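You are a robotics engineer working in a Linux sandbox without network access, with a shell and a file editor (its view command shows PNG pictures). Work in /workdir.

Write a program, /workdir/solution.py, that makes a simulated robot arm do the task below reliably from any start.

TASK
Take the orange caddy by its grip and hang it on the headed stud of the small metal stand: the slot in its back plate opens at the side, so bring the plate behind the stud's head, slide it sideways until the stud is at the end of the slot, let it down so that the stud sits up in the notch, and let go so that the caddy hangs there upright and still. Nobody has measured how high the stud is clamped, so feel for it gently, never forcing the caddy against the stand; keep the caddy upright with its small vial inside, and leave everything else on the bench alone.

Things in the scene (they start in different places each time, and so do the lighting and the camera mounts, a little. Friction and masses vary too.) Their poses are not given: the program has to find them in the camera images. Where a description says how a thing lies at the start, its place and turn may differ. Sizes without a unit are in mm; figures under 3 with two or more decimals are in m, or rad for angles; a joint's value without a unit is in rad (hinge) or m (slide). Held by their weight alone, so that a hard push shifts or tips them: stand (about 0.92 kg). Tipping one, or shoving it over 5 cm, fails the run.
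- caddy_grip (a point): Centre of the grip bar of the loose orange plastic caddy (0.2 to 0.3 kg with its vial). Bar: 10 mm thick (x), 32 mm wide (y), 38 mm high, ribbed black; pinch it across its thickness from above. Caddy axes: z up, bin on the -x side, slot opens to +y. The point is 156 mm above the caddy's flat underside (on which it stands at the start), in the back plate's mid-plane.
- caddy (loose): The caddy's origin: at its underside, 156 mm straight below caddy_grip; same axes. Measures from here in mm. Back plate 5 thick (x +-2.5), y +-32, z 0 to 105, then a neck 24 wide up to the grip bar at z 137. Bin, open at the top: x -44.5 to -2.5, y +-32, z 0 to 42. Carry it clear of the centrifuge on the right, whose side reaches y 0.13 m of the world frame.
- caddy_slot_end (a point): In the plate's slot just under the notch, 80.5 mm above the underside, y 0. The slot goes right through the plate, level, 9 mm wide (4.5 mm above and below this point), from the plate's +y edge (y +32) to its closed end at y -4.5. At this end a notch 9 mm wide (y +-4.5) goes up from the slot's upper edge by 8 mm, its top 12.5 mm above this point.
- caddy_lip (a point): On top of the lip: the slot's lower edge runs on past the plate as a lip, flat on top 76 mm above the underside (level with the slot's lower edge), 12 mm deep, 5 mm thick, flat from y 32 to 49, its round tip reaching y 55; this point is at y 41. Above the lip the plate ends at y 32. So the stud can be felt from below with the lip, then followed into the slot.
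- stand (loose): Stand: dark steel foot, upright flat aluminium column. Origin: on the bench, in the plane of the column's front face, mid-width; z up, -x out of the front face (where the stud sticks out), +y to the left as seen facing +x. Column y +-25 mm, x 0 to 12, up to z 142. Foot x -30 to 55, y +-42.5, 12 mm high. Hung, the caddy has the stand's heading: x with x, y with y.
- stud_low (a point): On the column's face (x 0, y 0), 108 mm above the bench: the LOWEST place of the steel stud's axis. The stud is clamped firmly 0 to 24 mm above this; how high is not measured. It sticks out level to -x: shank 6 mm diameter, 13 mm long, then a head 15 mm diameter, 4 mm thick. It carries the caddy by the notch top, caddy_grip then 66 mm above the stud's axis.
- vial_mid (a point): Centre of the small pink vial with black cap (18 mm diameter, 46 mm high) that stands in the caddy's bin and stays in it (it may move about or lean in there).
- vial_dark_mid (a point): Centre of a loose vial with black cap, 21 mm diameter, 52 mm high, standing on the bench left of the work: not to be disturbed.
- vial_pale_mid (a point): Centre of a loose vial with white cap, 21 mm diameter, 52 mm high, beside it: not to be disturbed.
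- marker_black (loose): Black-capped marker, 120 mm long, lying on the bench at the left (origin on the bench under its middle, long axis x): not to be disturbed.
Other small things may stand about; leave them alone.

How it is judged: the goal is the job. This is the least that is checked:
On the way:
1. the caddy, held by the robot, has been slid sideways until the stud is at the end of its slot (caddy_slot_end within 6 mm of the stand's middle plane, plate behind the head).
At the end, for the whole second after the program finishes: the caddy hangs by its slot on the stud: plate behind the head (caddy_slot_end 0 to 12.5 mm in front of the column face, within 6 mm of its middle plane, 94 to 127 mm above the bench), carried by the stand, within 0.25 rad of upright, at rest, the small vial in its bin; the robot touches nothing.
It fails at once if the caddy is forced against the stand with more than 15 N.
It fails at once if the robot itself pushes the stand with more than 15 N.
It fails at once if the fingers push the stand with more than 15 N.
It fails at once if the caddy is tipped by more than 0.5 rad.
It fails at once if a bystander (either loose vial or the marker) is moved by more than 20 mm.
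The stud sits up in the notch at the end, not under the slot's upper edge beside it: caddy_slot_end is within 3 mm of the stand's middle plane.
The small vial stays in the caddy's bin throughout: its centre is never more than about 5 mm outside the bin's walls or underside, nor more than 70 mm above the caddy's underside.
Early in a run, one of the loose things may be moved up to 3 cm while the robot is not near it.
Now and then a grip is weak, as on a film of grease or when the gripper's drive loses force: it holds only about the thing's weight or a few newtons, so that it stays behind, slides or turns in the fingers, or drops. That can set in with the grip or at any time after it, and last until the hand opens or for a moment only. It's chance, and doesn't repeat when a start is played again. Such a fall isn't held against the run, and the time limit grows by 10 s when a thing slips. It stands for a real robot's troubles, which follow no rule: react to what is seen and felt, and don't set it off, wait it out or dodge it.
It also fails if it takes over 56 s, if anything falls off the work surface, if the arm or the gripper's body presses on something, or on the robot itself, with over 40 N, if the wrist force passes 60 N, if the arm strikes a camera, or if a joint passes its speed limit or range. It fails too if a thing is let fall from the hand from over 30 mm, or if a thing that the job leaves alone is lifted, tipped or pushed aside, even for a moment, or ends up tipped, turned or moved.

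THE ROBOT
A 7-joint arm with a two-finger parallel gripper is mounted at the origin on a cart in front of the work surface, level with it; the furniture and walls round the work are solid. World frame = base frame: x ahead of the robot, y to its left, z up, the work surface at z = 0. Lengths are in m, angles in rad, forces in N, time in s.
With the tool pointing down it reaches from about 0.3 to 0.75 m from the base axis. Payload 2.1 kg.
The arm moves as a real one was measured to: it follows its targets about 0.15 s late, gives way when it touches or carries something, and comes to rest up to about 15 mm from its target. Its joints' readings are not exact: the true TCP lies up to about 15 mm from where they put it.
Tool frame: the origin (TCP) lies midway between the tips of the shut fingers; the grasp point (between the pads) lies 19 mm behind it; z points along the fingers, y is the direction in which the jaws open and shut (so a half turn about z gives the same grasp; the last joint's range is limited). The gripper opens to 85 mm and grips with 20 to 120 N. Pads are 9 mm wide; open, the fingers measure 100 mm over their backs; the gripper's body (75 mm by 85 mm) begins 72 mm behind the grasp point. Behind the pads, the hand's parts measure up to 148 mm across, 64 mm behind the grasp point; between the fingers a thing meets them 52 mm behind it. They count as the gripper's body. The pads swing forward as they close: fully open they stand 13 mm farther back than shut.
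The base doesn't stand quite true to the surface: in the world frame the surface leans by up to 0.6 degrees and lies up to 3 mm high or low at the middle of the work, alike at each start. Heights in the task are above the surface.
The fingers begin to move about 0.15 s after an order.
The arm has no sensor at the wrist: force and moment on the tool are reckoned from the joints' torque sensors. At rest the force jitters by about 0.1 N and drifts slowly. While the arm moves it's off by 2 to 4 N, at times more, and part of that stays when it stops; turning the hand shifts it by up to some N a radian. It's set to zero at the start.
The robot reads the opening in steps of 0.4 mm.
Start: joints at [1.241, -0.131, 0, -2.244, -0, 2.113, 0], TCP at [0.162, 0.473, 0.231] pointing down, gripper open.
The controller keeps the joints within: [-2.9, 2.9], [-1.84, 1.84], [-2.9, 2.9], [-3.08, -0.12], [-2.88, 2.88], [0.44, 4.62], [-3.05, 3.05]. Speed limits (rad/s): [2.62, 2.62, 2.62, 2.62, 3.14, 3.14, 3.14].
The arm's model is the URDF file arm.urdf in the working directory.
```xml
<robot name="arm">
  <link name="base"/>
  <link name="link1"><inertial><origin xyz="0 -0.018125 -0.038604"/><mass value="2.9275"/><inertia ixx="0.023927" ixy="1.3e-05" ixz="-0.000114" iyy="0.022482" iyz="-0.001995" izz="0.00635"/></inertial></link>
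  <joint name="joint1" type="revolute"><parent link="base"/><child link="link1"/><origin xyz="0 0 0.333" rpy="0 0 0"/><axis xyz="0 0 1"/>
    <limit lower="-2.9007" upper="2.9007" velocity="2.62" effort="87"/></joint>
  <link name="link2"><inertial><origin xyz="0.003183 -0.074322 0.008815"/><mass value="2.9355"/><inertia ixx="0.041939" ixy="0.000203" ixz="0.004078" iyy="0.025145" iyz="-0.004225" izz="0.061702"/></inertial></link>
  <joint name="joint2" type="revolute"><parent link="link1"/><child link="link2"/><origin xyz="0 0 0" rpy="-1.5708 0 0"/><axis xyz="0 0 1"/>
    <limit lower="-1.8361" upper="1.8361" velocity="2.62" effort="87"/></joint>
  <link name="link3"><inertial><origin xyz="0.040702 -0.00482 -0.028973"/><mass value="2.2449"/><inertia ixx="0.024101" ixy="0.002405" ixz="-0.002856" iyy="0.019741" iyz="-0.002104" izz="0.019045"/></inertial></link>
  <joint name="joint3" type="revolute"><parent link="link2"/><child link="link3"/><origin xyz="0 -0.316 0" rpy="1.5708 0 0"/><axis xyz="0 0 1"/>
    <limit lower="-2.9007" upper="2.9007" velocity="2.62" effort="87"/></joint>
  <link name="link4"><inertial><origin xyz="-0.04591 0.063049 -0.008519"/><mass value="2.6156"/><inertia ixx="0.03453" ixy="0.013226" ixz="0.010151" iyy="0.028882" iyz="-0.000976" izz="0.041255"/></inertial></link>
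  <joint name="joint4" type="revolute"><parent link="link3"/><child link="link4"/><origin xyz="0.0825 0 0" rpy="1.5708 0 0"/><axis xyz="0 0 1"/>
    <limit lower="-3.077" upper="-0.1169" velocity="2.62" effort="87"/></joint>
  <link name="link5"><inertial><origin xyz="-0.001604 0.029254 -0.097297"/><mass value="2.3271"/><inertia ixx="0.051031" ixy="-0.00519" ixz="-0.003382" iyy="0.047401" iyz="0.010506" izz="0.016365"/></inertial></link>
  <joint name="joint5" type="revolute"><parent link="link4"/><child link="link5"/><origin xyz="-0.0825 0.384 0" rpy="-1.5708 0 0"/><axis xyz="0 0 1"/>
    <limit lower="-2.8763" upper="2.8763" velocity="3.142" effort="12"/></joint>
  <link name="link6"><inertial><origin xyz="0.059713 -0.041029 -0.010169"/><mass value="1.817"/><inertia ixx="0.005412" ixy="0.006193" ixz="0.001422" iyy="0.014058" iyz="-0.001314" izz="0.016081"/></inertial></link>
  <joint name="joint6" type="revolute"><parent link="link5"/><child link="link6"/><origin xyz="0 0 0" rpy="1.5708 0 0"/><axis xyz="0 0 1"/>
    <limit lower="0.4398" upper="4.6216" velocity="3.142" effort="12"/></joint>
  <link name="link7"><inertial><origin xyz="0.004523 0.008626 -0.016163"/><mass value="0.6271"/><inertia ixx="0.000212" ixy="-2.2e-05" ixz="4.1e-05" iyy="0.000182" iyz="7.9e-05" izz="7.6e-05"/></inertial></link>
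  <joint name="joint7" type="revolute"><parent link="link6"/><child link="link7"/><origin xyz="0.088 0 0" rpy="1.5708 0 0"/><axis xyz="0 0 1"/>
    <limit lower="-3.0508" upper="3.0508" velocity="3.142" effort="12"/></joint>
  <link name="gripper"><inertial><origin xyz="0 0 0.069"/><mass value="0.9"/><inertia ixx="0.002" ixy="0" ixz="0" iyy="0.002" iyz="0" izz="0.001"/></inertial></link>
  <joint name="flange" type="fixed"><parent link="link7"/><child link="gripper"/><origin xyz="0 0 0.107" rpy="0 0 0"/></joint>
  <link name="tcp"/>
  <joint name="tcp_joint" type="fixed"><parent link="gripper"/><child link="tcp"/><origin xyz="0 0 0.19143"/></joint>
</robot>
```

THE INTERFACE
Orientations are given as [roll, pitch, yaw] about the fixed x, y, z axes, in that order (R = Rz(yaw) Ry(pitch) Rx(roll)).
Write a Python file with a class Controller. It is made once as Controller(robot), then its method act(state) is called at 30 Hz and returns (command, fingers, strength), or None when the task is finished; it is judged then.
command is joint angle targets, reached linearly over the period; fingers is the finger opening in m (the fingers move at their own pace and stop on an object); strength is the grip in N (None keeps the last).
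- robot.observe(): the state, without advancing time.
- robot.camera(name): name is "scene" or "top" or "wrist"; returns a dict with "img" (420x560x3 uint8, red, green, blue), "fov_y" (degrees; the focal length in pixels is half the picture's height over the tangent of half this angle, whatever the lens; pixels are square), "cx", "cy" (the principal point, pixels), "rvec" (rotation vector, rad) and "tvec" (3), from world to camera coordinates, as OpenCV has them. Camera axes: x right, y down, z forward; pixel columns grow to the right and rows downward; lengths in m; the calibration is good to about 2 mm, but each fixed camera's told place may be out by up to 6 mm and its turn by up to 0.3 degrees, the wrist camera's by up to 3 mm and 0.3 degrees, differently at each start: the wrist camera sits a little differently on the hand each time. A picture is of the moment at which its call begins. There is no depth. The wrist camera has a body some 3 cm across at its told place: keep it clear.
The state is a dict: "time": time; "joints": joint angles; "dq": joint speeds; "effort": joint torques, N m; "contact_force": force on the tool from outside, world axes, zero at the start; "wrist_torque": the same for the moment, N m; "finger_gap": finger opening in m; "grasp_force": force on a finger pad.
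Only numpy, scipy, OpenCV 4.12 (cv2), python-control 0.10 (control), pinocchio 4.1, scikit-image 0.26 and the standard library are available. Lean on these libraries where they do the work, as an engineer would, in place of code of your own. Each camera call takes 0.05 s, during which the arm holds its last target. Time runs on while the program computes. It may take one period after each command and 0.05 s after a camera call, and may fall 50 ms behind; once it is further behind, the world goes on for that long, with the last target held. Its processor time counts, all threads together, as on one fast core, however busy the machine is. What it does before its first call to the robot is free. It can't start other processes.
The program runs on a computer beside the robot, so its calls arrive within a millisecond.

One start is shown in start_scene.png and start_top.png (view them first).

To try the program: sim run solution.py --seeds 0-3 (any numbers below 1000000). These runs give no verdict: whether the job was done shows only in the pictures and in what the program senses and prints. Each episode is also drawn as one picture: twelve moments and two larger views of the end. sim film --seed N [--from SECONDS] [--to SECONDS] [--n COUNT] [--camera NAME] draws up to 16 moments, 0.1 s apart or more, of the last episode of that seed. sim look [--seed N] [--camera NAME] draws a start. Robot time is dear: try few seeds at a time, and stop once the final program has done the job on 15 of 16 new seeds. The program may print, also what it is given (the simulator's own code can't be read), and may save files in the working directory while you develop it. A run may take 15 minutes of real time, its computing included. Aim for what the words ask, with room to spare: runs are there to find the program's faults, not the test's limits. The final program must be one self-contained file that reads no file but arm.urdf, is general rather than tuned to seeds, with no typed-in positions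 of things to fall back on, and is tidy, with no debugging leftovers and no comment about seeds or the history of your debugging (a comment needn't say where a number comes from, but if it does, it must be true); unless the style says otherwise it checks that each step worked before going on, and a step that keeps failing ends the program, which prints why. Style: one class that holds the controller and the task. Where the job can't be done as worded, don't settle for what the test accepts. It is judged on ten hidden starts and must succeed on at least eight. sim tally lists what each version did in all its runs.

View /workdir/start_scene.png

View /workdir/start_top.png

```bash
cd /workdir; ls -la; sim --help; sim run --help; sim look --help; sim film --help; nproc; python -c "import matplotlib; print(matplotlib.__version__)"
```

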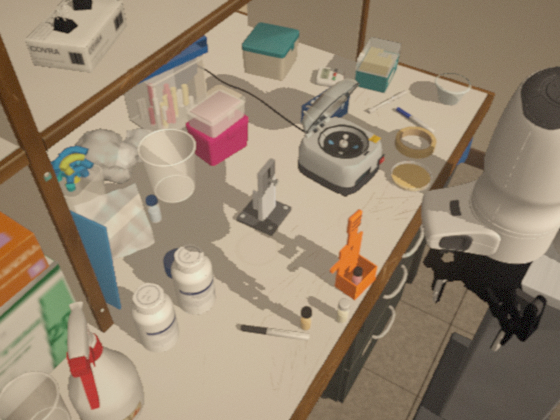

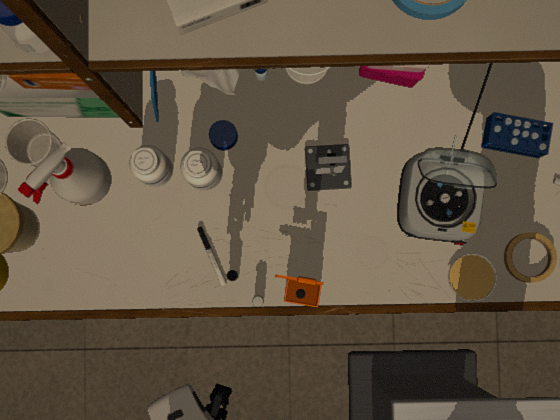

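```text
total 760
drwxr-xr-x  3 agent agent   4096 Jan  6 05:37 .
drwxr-xr-x 23 root  root    4096 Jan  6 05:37 ..
-rw-r--r--  1 agent agent   3549 Jan  1  1970 arm.urdf
drwxr-xr-x  2 agent agent   4096 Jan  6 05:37 pics
-rw-r--r--  1 agent agent 378595 Jan  1  1970 start_scene.png
-rw-r--r--  1 agent agent 377995 Jan  1  1970 start_top.png
usage: sim [-h] {run,look,film,tally} ...

positional arguments:
  {run,look,film,tally}

options:
  -h, --help            show this help message and exit
usage: sim run [-h] [--seeds SEEDS] [--film] program

positional arguments:
  program

options:
  -h, --help     show this help message and exit
  --seeds SEEDS
  --film
usage: sim look [-h] [--seed SEED] [--camera CAMERA]

options:
  -h, --help       show this help message and exit
  --seed SEED
  --camera CAMERA
usage: sim film [-h] [--seed SEED] [--from START] [--to STOP] [--n N]
                [--camera CAMERA]

options:
  -h, --help       show this help message and exit
  --seed SEED
  --from START
  --to STOP
  --n N
  --camera CAMERA
4
3.11.2
```

```bash
cd /workdir; cat arm.urdf | head -5; for s in 1 2 3; do sim look --seed $s; done; sim look --seed 1 --camera wrist; ls pics; sim tally
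mkdir -p dev; cat > dev/probe0.py <<'E'
import pickle,numpy as np,time,os
class Controller:
    def __init__(s,robot):
        s.r=robot
    def act(s,st):
        d={n:s.r.camera(n) for n in ('scene','top','wrist')}
        print(st)
        for n in d: print(n,{k:v for k,v in d[n].items() if k!='img'})
        i=0
        while os.path.exists(f'/workdir/dev/s{i}.pkl'): i+=1
        pickle.dump((st,d),open(f'/workdir/dev/s{i}.pkl','wb'))
        return None
E
sim run dev/probe0.py --seeds 0-1; ls dev
```

```text
<robot name="arm">
  <link name="base"/>
  <link name="link1"><inertial><origin xyz="0 -0.018125 -0.038604"/><mass value="2.9275"/><inertia ixx="0.023927" ixy="1.3e-05" ixz="-0.000114" iyy="0.022482" iyz="-0.001995" izz="0.00635"/></inertial></link>
  <joint name="joint1" type="revolute"><parent link="base"/><child link="link1"/><origin xyz="0 0 0.333" rpy="0 0 0"/><axis xyz="0 0 1"/>
    <limit lower="-2.9007" upper="2.9007" velocity="2.62" effort="87"/></joint>
picture: /workdir/pics/look_1.png
picture: /workdir/pics/look_2.png
picture: /workdir/pics/look_3.png
picture: /workdir/pics/look_4.png
look_1.png
look_2.png
look_3.png
look_4.png
no runs yet
seed 0: ran (1.45 s)
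  peaks (forces smoothed over 0.04 s; joint_speed as a share of its limit): {'wrist_N': 0.05, 'joint_speed': 0.0}
  printed:
    {'time': 0.0, 'joints': array([ 1.24098033e+00, -1.27909857e-01,  3.79146337e-05, -2.24302656e+00,
           -2.21490936e-07,  2.11267891e+00,  3.73869331e-05]), 'dq': array([-0.00077375, -0.00051334, -0.0008342 , -0.00029351,  0.00013373,
            0.00106535,  0.00018901]), 'effort': array([  0.21220593, -27.37873842,   0.13637379,  23.39935233,
             0.6832682 ,   2.4399798 ,  -0.04402532]), 'contact_force': array([0., 0., 0.]), 'wrist_torque': array([-0.00406226, -0.00262762, -0.00611028]), 'grasp_force': 0.0, 'finger_gap': 0.08532000000000001}
    scene {'fov_y': 40.87339125332259, 'cx': 285.9049875583669, 'cy': 214.53459874473884, 'rvec': array([ 0.63223474, -2.7036838 ,  1.01121539]), 'tvec': array([ 0.57083302, -0.01960005,  1.11149633])}
    top {'fov_y': 30.770780746264638, 'cx': 271.3125962056118, 'cy': 217.411157776211, 'rvec': array([ 2.17978312, -2.17385465,  0.09742231]), 'tvec': array([0.38509624, 0.49870582, 1.38575996])}
    wrist {'fov_y': 55.645155997677165, 'cx': 281.0679710524094, 'cy': 208.43571116896834, 'rvec': array([-0.50457314, -3.0287138 , -0.41441913]), 'tvec': array([ 0.00259547, -0.51555757,  0.27250771])}
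seed 1: ran (1.45 s)
  peaks (forces smoothed over 0.04 s; joint_speed as a share of its limit): {'wrist_N': 0.05, 'joint_speed': 0.0}
  printed:
    {'time': 0.0, 'joints': array([ 1.24100426e+00, -1.27887923e-01,  4.53724808e-06, -2.24305038e+00,
            6.53942731e-06,  2.11274221e+00, -9.91936790e-06]), 'dq': array([-0.00066744, -0.00024335,  0.00055281,  0.00033542,  0.00022499,
            0.00051352,  0.00039729]), 'effort': array([  0.21358794, -27.36845495,   0.14131743,  23.41159366,
             0.69242859,   2.44392938,  -0.04418633]), 'contact_force': array([0., 0., 0.]), 'wrist_torque': array([ 0.00602969, -0.01379565,  0.00408158]), 'grasp_force': 0.0, 'finger_gap': 0.08532000000000001}
    scene {'fov_y': 40.87339125332259, 'cx': 285.9049875583669, 'cy': 214.53459874473884, 'rvec': array([ 0.72133954, -2.67477632,  1.00120497]), 'tvec': array([0.62941159, 0.00534088, 1.09974166])}
    top {'fov_y': 30.770780746264638, 'cx': 271.3125962056118, 'cy': 217.411157776211, 'rvec': array([ 2.17060575, -2.21264704,  0.07595952]), 'tvec': array([0.37735331, 0.45583714, 1.39501738])}
    wrist {'fov_y': 55.645155997677165, 'cx': 281.0679710524094, 'cy': 208.43571116896834, 'rvec': array([-0.50457314, -3.0287138 , -0.41441913]), 'tvec': array([ 0.00259769, -0.51555638,  0.27250399])}
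2 run
probe0.py
s0.pkl
s1.pkl
```

View /workdir/pics/look_1.png

View /workdir/pics/look_2.png

View /workdir/pics/look_4.png

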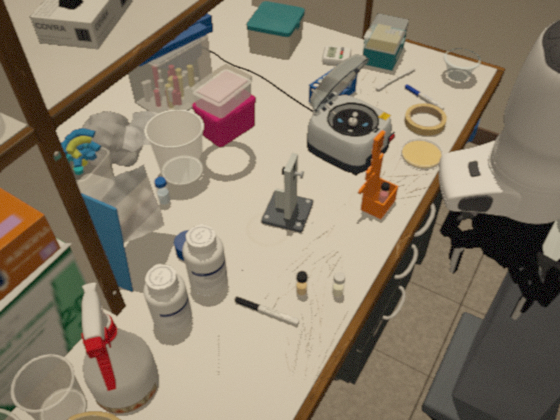

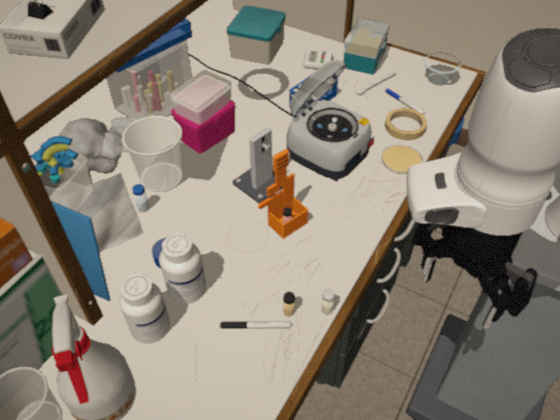

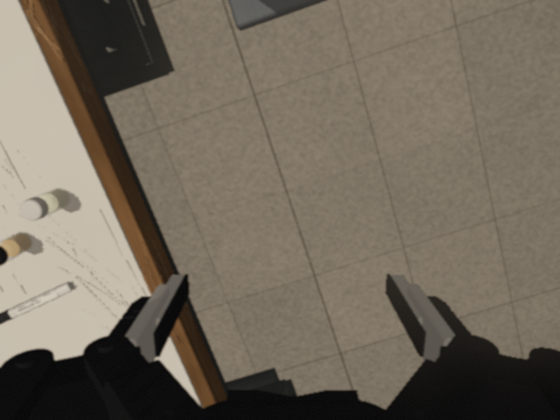

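```bash
cd /workdir; cat > dev/a.py <<'E'
import pickle,numpy as np,cv2,pinocchio as pin
np.set_printoptions(precision=4,suppress=True)
m=pin.buildModelFromUrdf('arm.urdf');d=m.createData();f=m.getFrameId('tcp')
rows=[]
for i in range(2):
    st,c=pickle.load(open(f'dev/s{i}.pkl','rb'))
    pin.framesForwardKinematics(m,d,st['joints']);T=d.oMf[f].homogeneous;print(T)
    row=[]
    for n in c:
        R=cv2.Rodrigues(c[n]['rvec'])[0];C=np.eye(4);C[:3,:3]=R.T;C[:3,3]=-R.T@c[n]['tvec']
        print(n,C if n!='wrist' else np.linalg.inv(T)@C)
        if n!='wrist':
            fl=210/np.tan(np.radians(c[n]['fov_y']/2));p=R@np.array([.52,.3,.05])+c[n]['tvec'];u=int(p[0]/p[2]*fl+c[n]['cx']);v=int(p[1]/p[2]*fl+c[n]['cy'])
            row.append(cv2.resize(c[n]['img'][v-100:v+100,u-100:u+100,::-1],None,fx=4,fy=4,interpolation=cv2.INTER_CUBIC))
    rows.append(np.hstack(row))
cv2.imwrite('dev/o.png',np.vstack(rows))
E
python dev/a.py; for s in 4 5 6 7 8 9 ; do sim look --seed $s --camera top; done; python -c "
import cv2,numpy as np
I=[cv2.imread(f'pics/look_{i}.png') for i in range(5,11)]
cv2.imwrite('dev/o2.png',np.vstack([np.hstack(I[:3]),np.hstack(I[3:])]))"
```

View /workdir/dev/o.png

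View /workdir/dev/o2.png

```text
[[ 0.3238  0.9461 -0.0008  0.1619]
 [ 0.9461 -0.3238 -0.0023  0.4731]
 [-0.0024 -0.     -1.      0.23  ]
 [ 0.      0.      0.      1.    ]]
scene [[-0.8621 -0.3743  0.3416  0.1689]
 [-0.5066  0.6524 -0.5637  0.9353]
 [-0.0119 -0.659  -0.752   0.838 ]
 [ 0.      0.      0.      1.    ]]
top [[-0.0193 -0.9978  0.0636  0.3734]
 [-0.9998  0.019  -0.0062  0.3773]
 [ 0.005  -0.0637 -0.998   1.4193]
 [ 0.      0.      0.      1.    ]]
wrist [[ 0.0002  0.9626  0.2708 -0.0769]
 [-1.      0.0005 -0.0011  0.0032]
 [-0.0012 -0.2708  0.9626 -0.1707]
 [ 0.      0.      0.      1.    ]]
[[ 0.3239  0.9461 -0.0008  0.1619]
 [ 0.9461 -0.3239 -0.0023  0.4731]
 [-0.0024 -0.     -1.      0.23  ]
 [ 0.      0.      0.      1.    ]]
scene [[-0.8919 -0.3246  0.3149  0.1528]
 [-0.4516  0.6771 -0.5811  0.9169]
 [-0.0245 -0.6604 -0.7505  0.8352]
 [ 0.      0.      0.      1.    ]]
top [[ 0.0027 -0.9961  0.0882  0.3736]
 [-1.     -0.0028 -0.0011  0.388 ]
 [ 0.0013 -0.0881 -0.9961  1.4238]
 [ 0.      0.      0.      1.    ]]
wrist [[ 0.0002  0.9626  0.2708 -0.0769]
 [-1.      0.0005 -0.0011  0.0032]
 [-0.0012 -0.2708  0.9626 -0.1707]
 [ 0.      0.      0.      1.    ]]
picture: /workdir/pics/look_5.png
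picture: /workdir/pics/look_6.png
picture: /workdir/pics/look_7.png
picture: /workdir/pics/look_8.png
picture: /workdir/pics/look_9.png
picture: /workdir/pics/look_10.png
```

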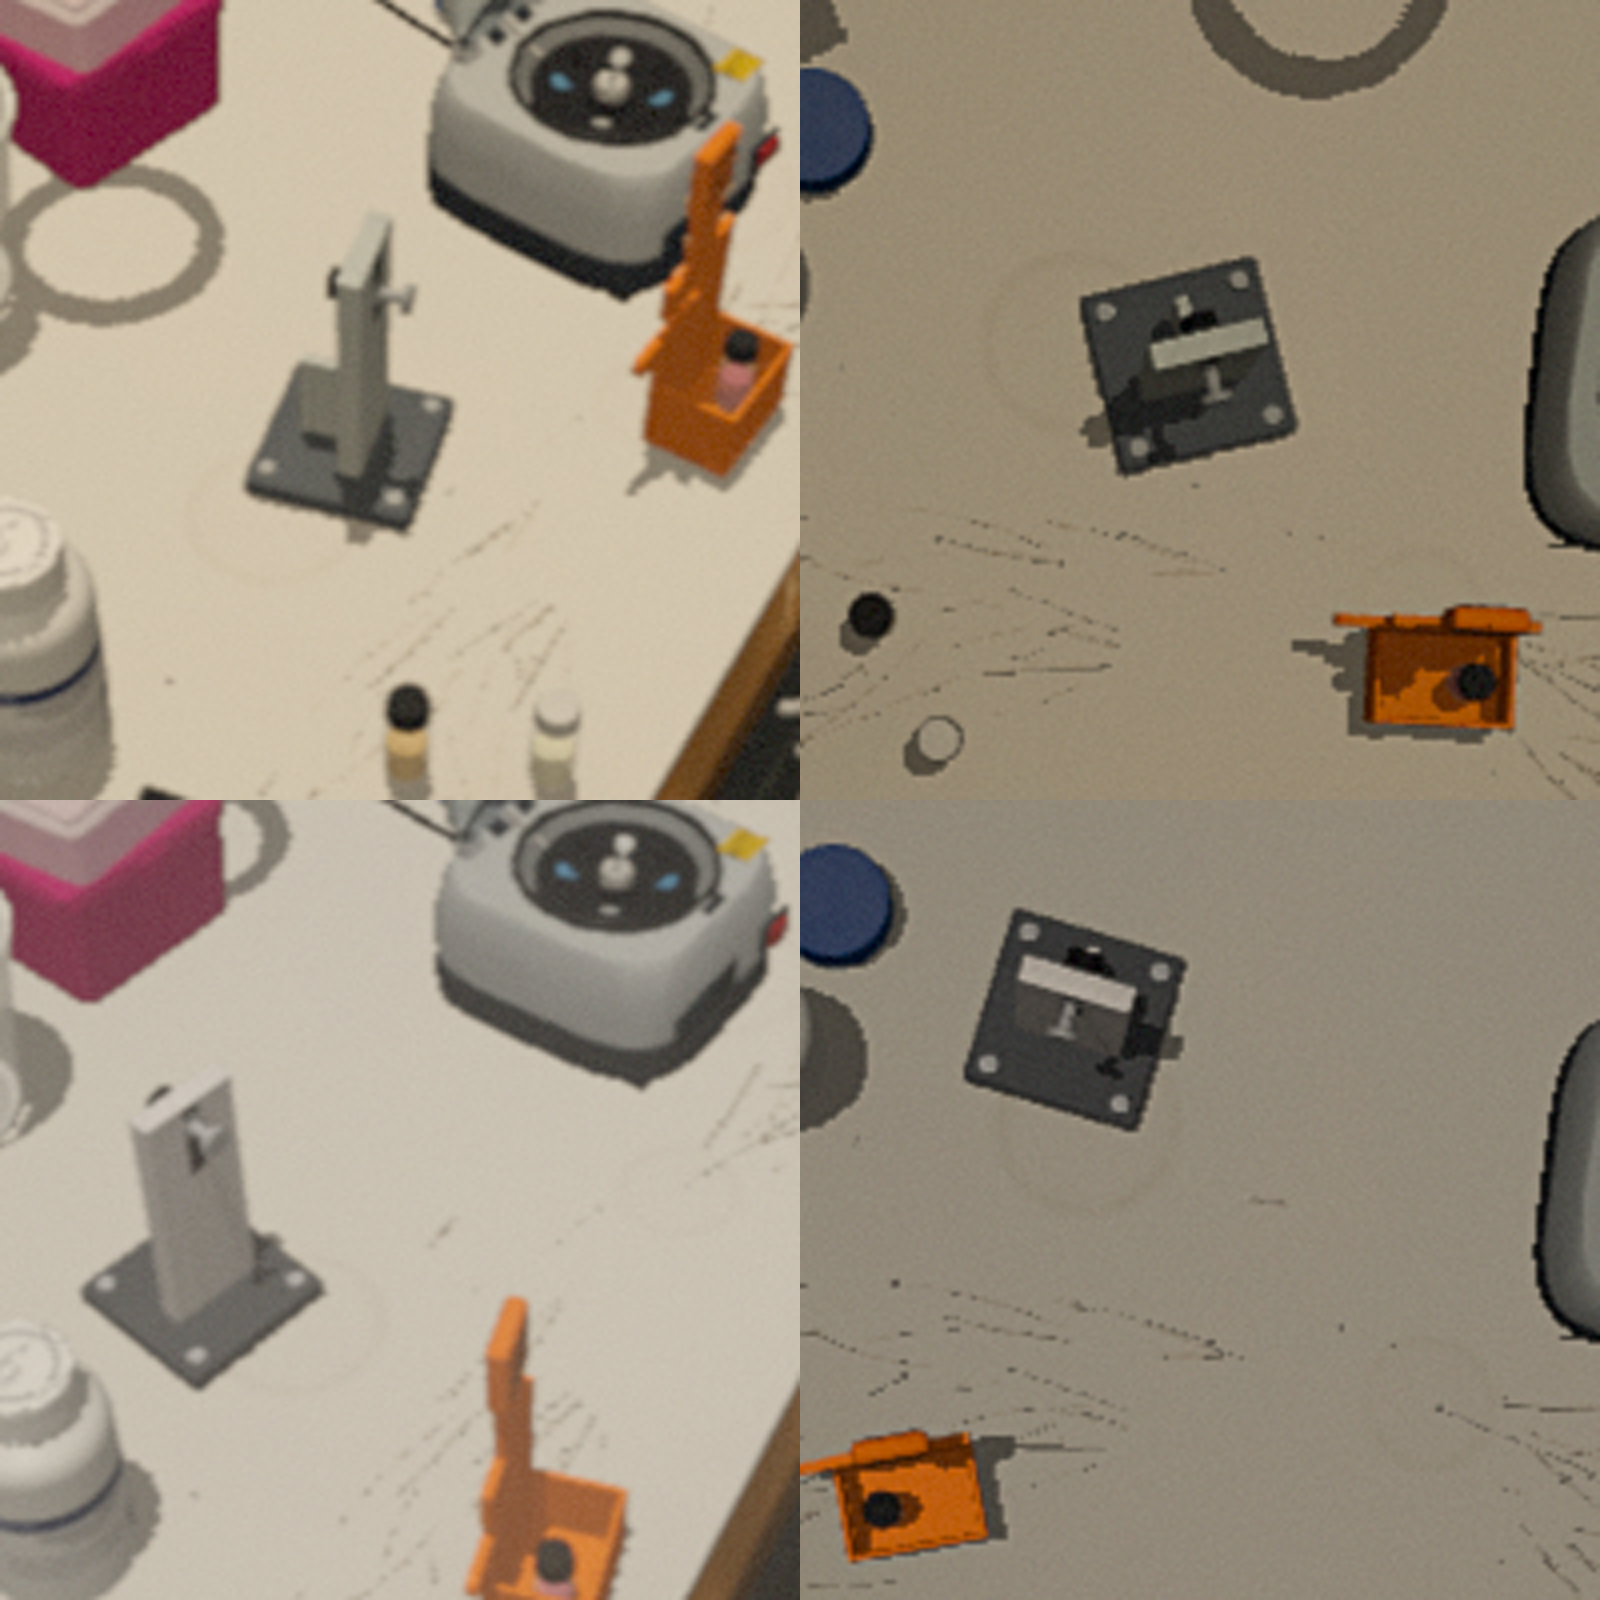

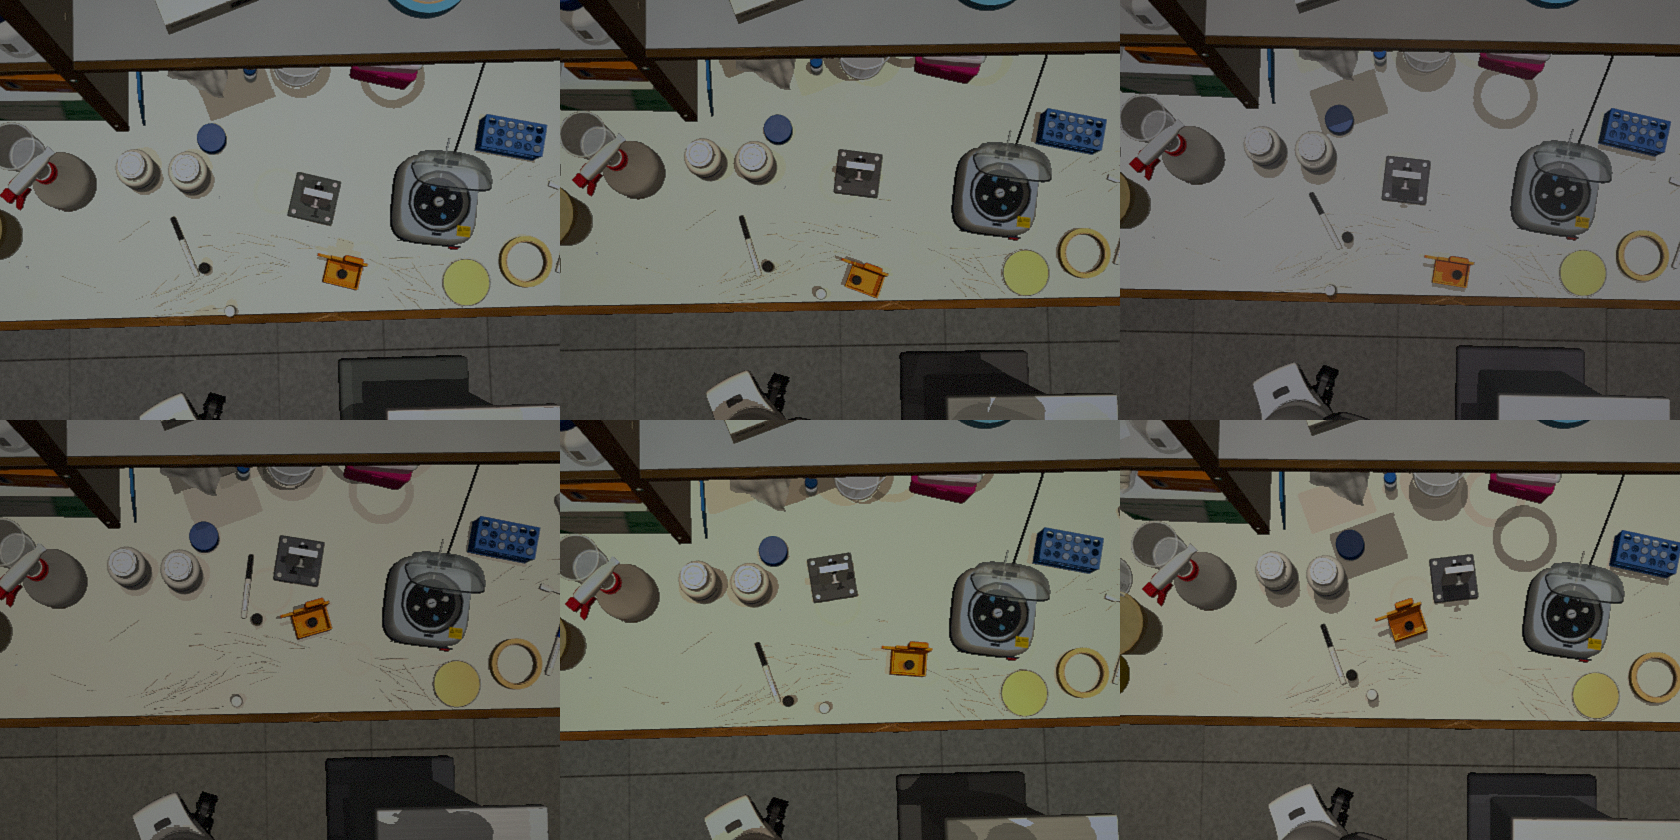

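```bash
cd /workdir; cat > dev/a.py <<'E'
import pickle,numpy as np,cv2
st,c=pickle.load(open(f'dev/s0.pkl','rb'))
cv2.imwrite('dev/o.png',np.vstack([cv2.resize(c[n]['img'][:300,:,::-1],None,fx=2.5,fy=2.5,interpolation=cv2.INTER_CUBIC) for n in ('scene','top')]))
E
python dev/a.py
```

View /workdir/dev/o.png

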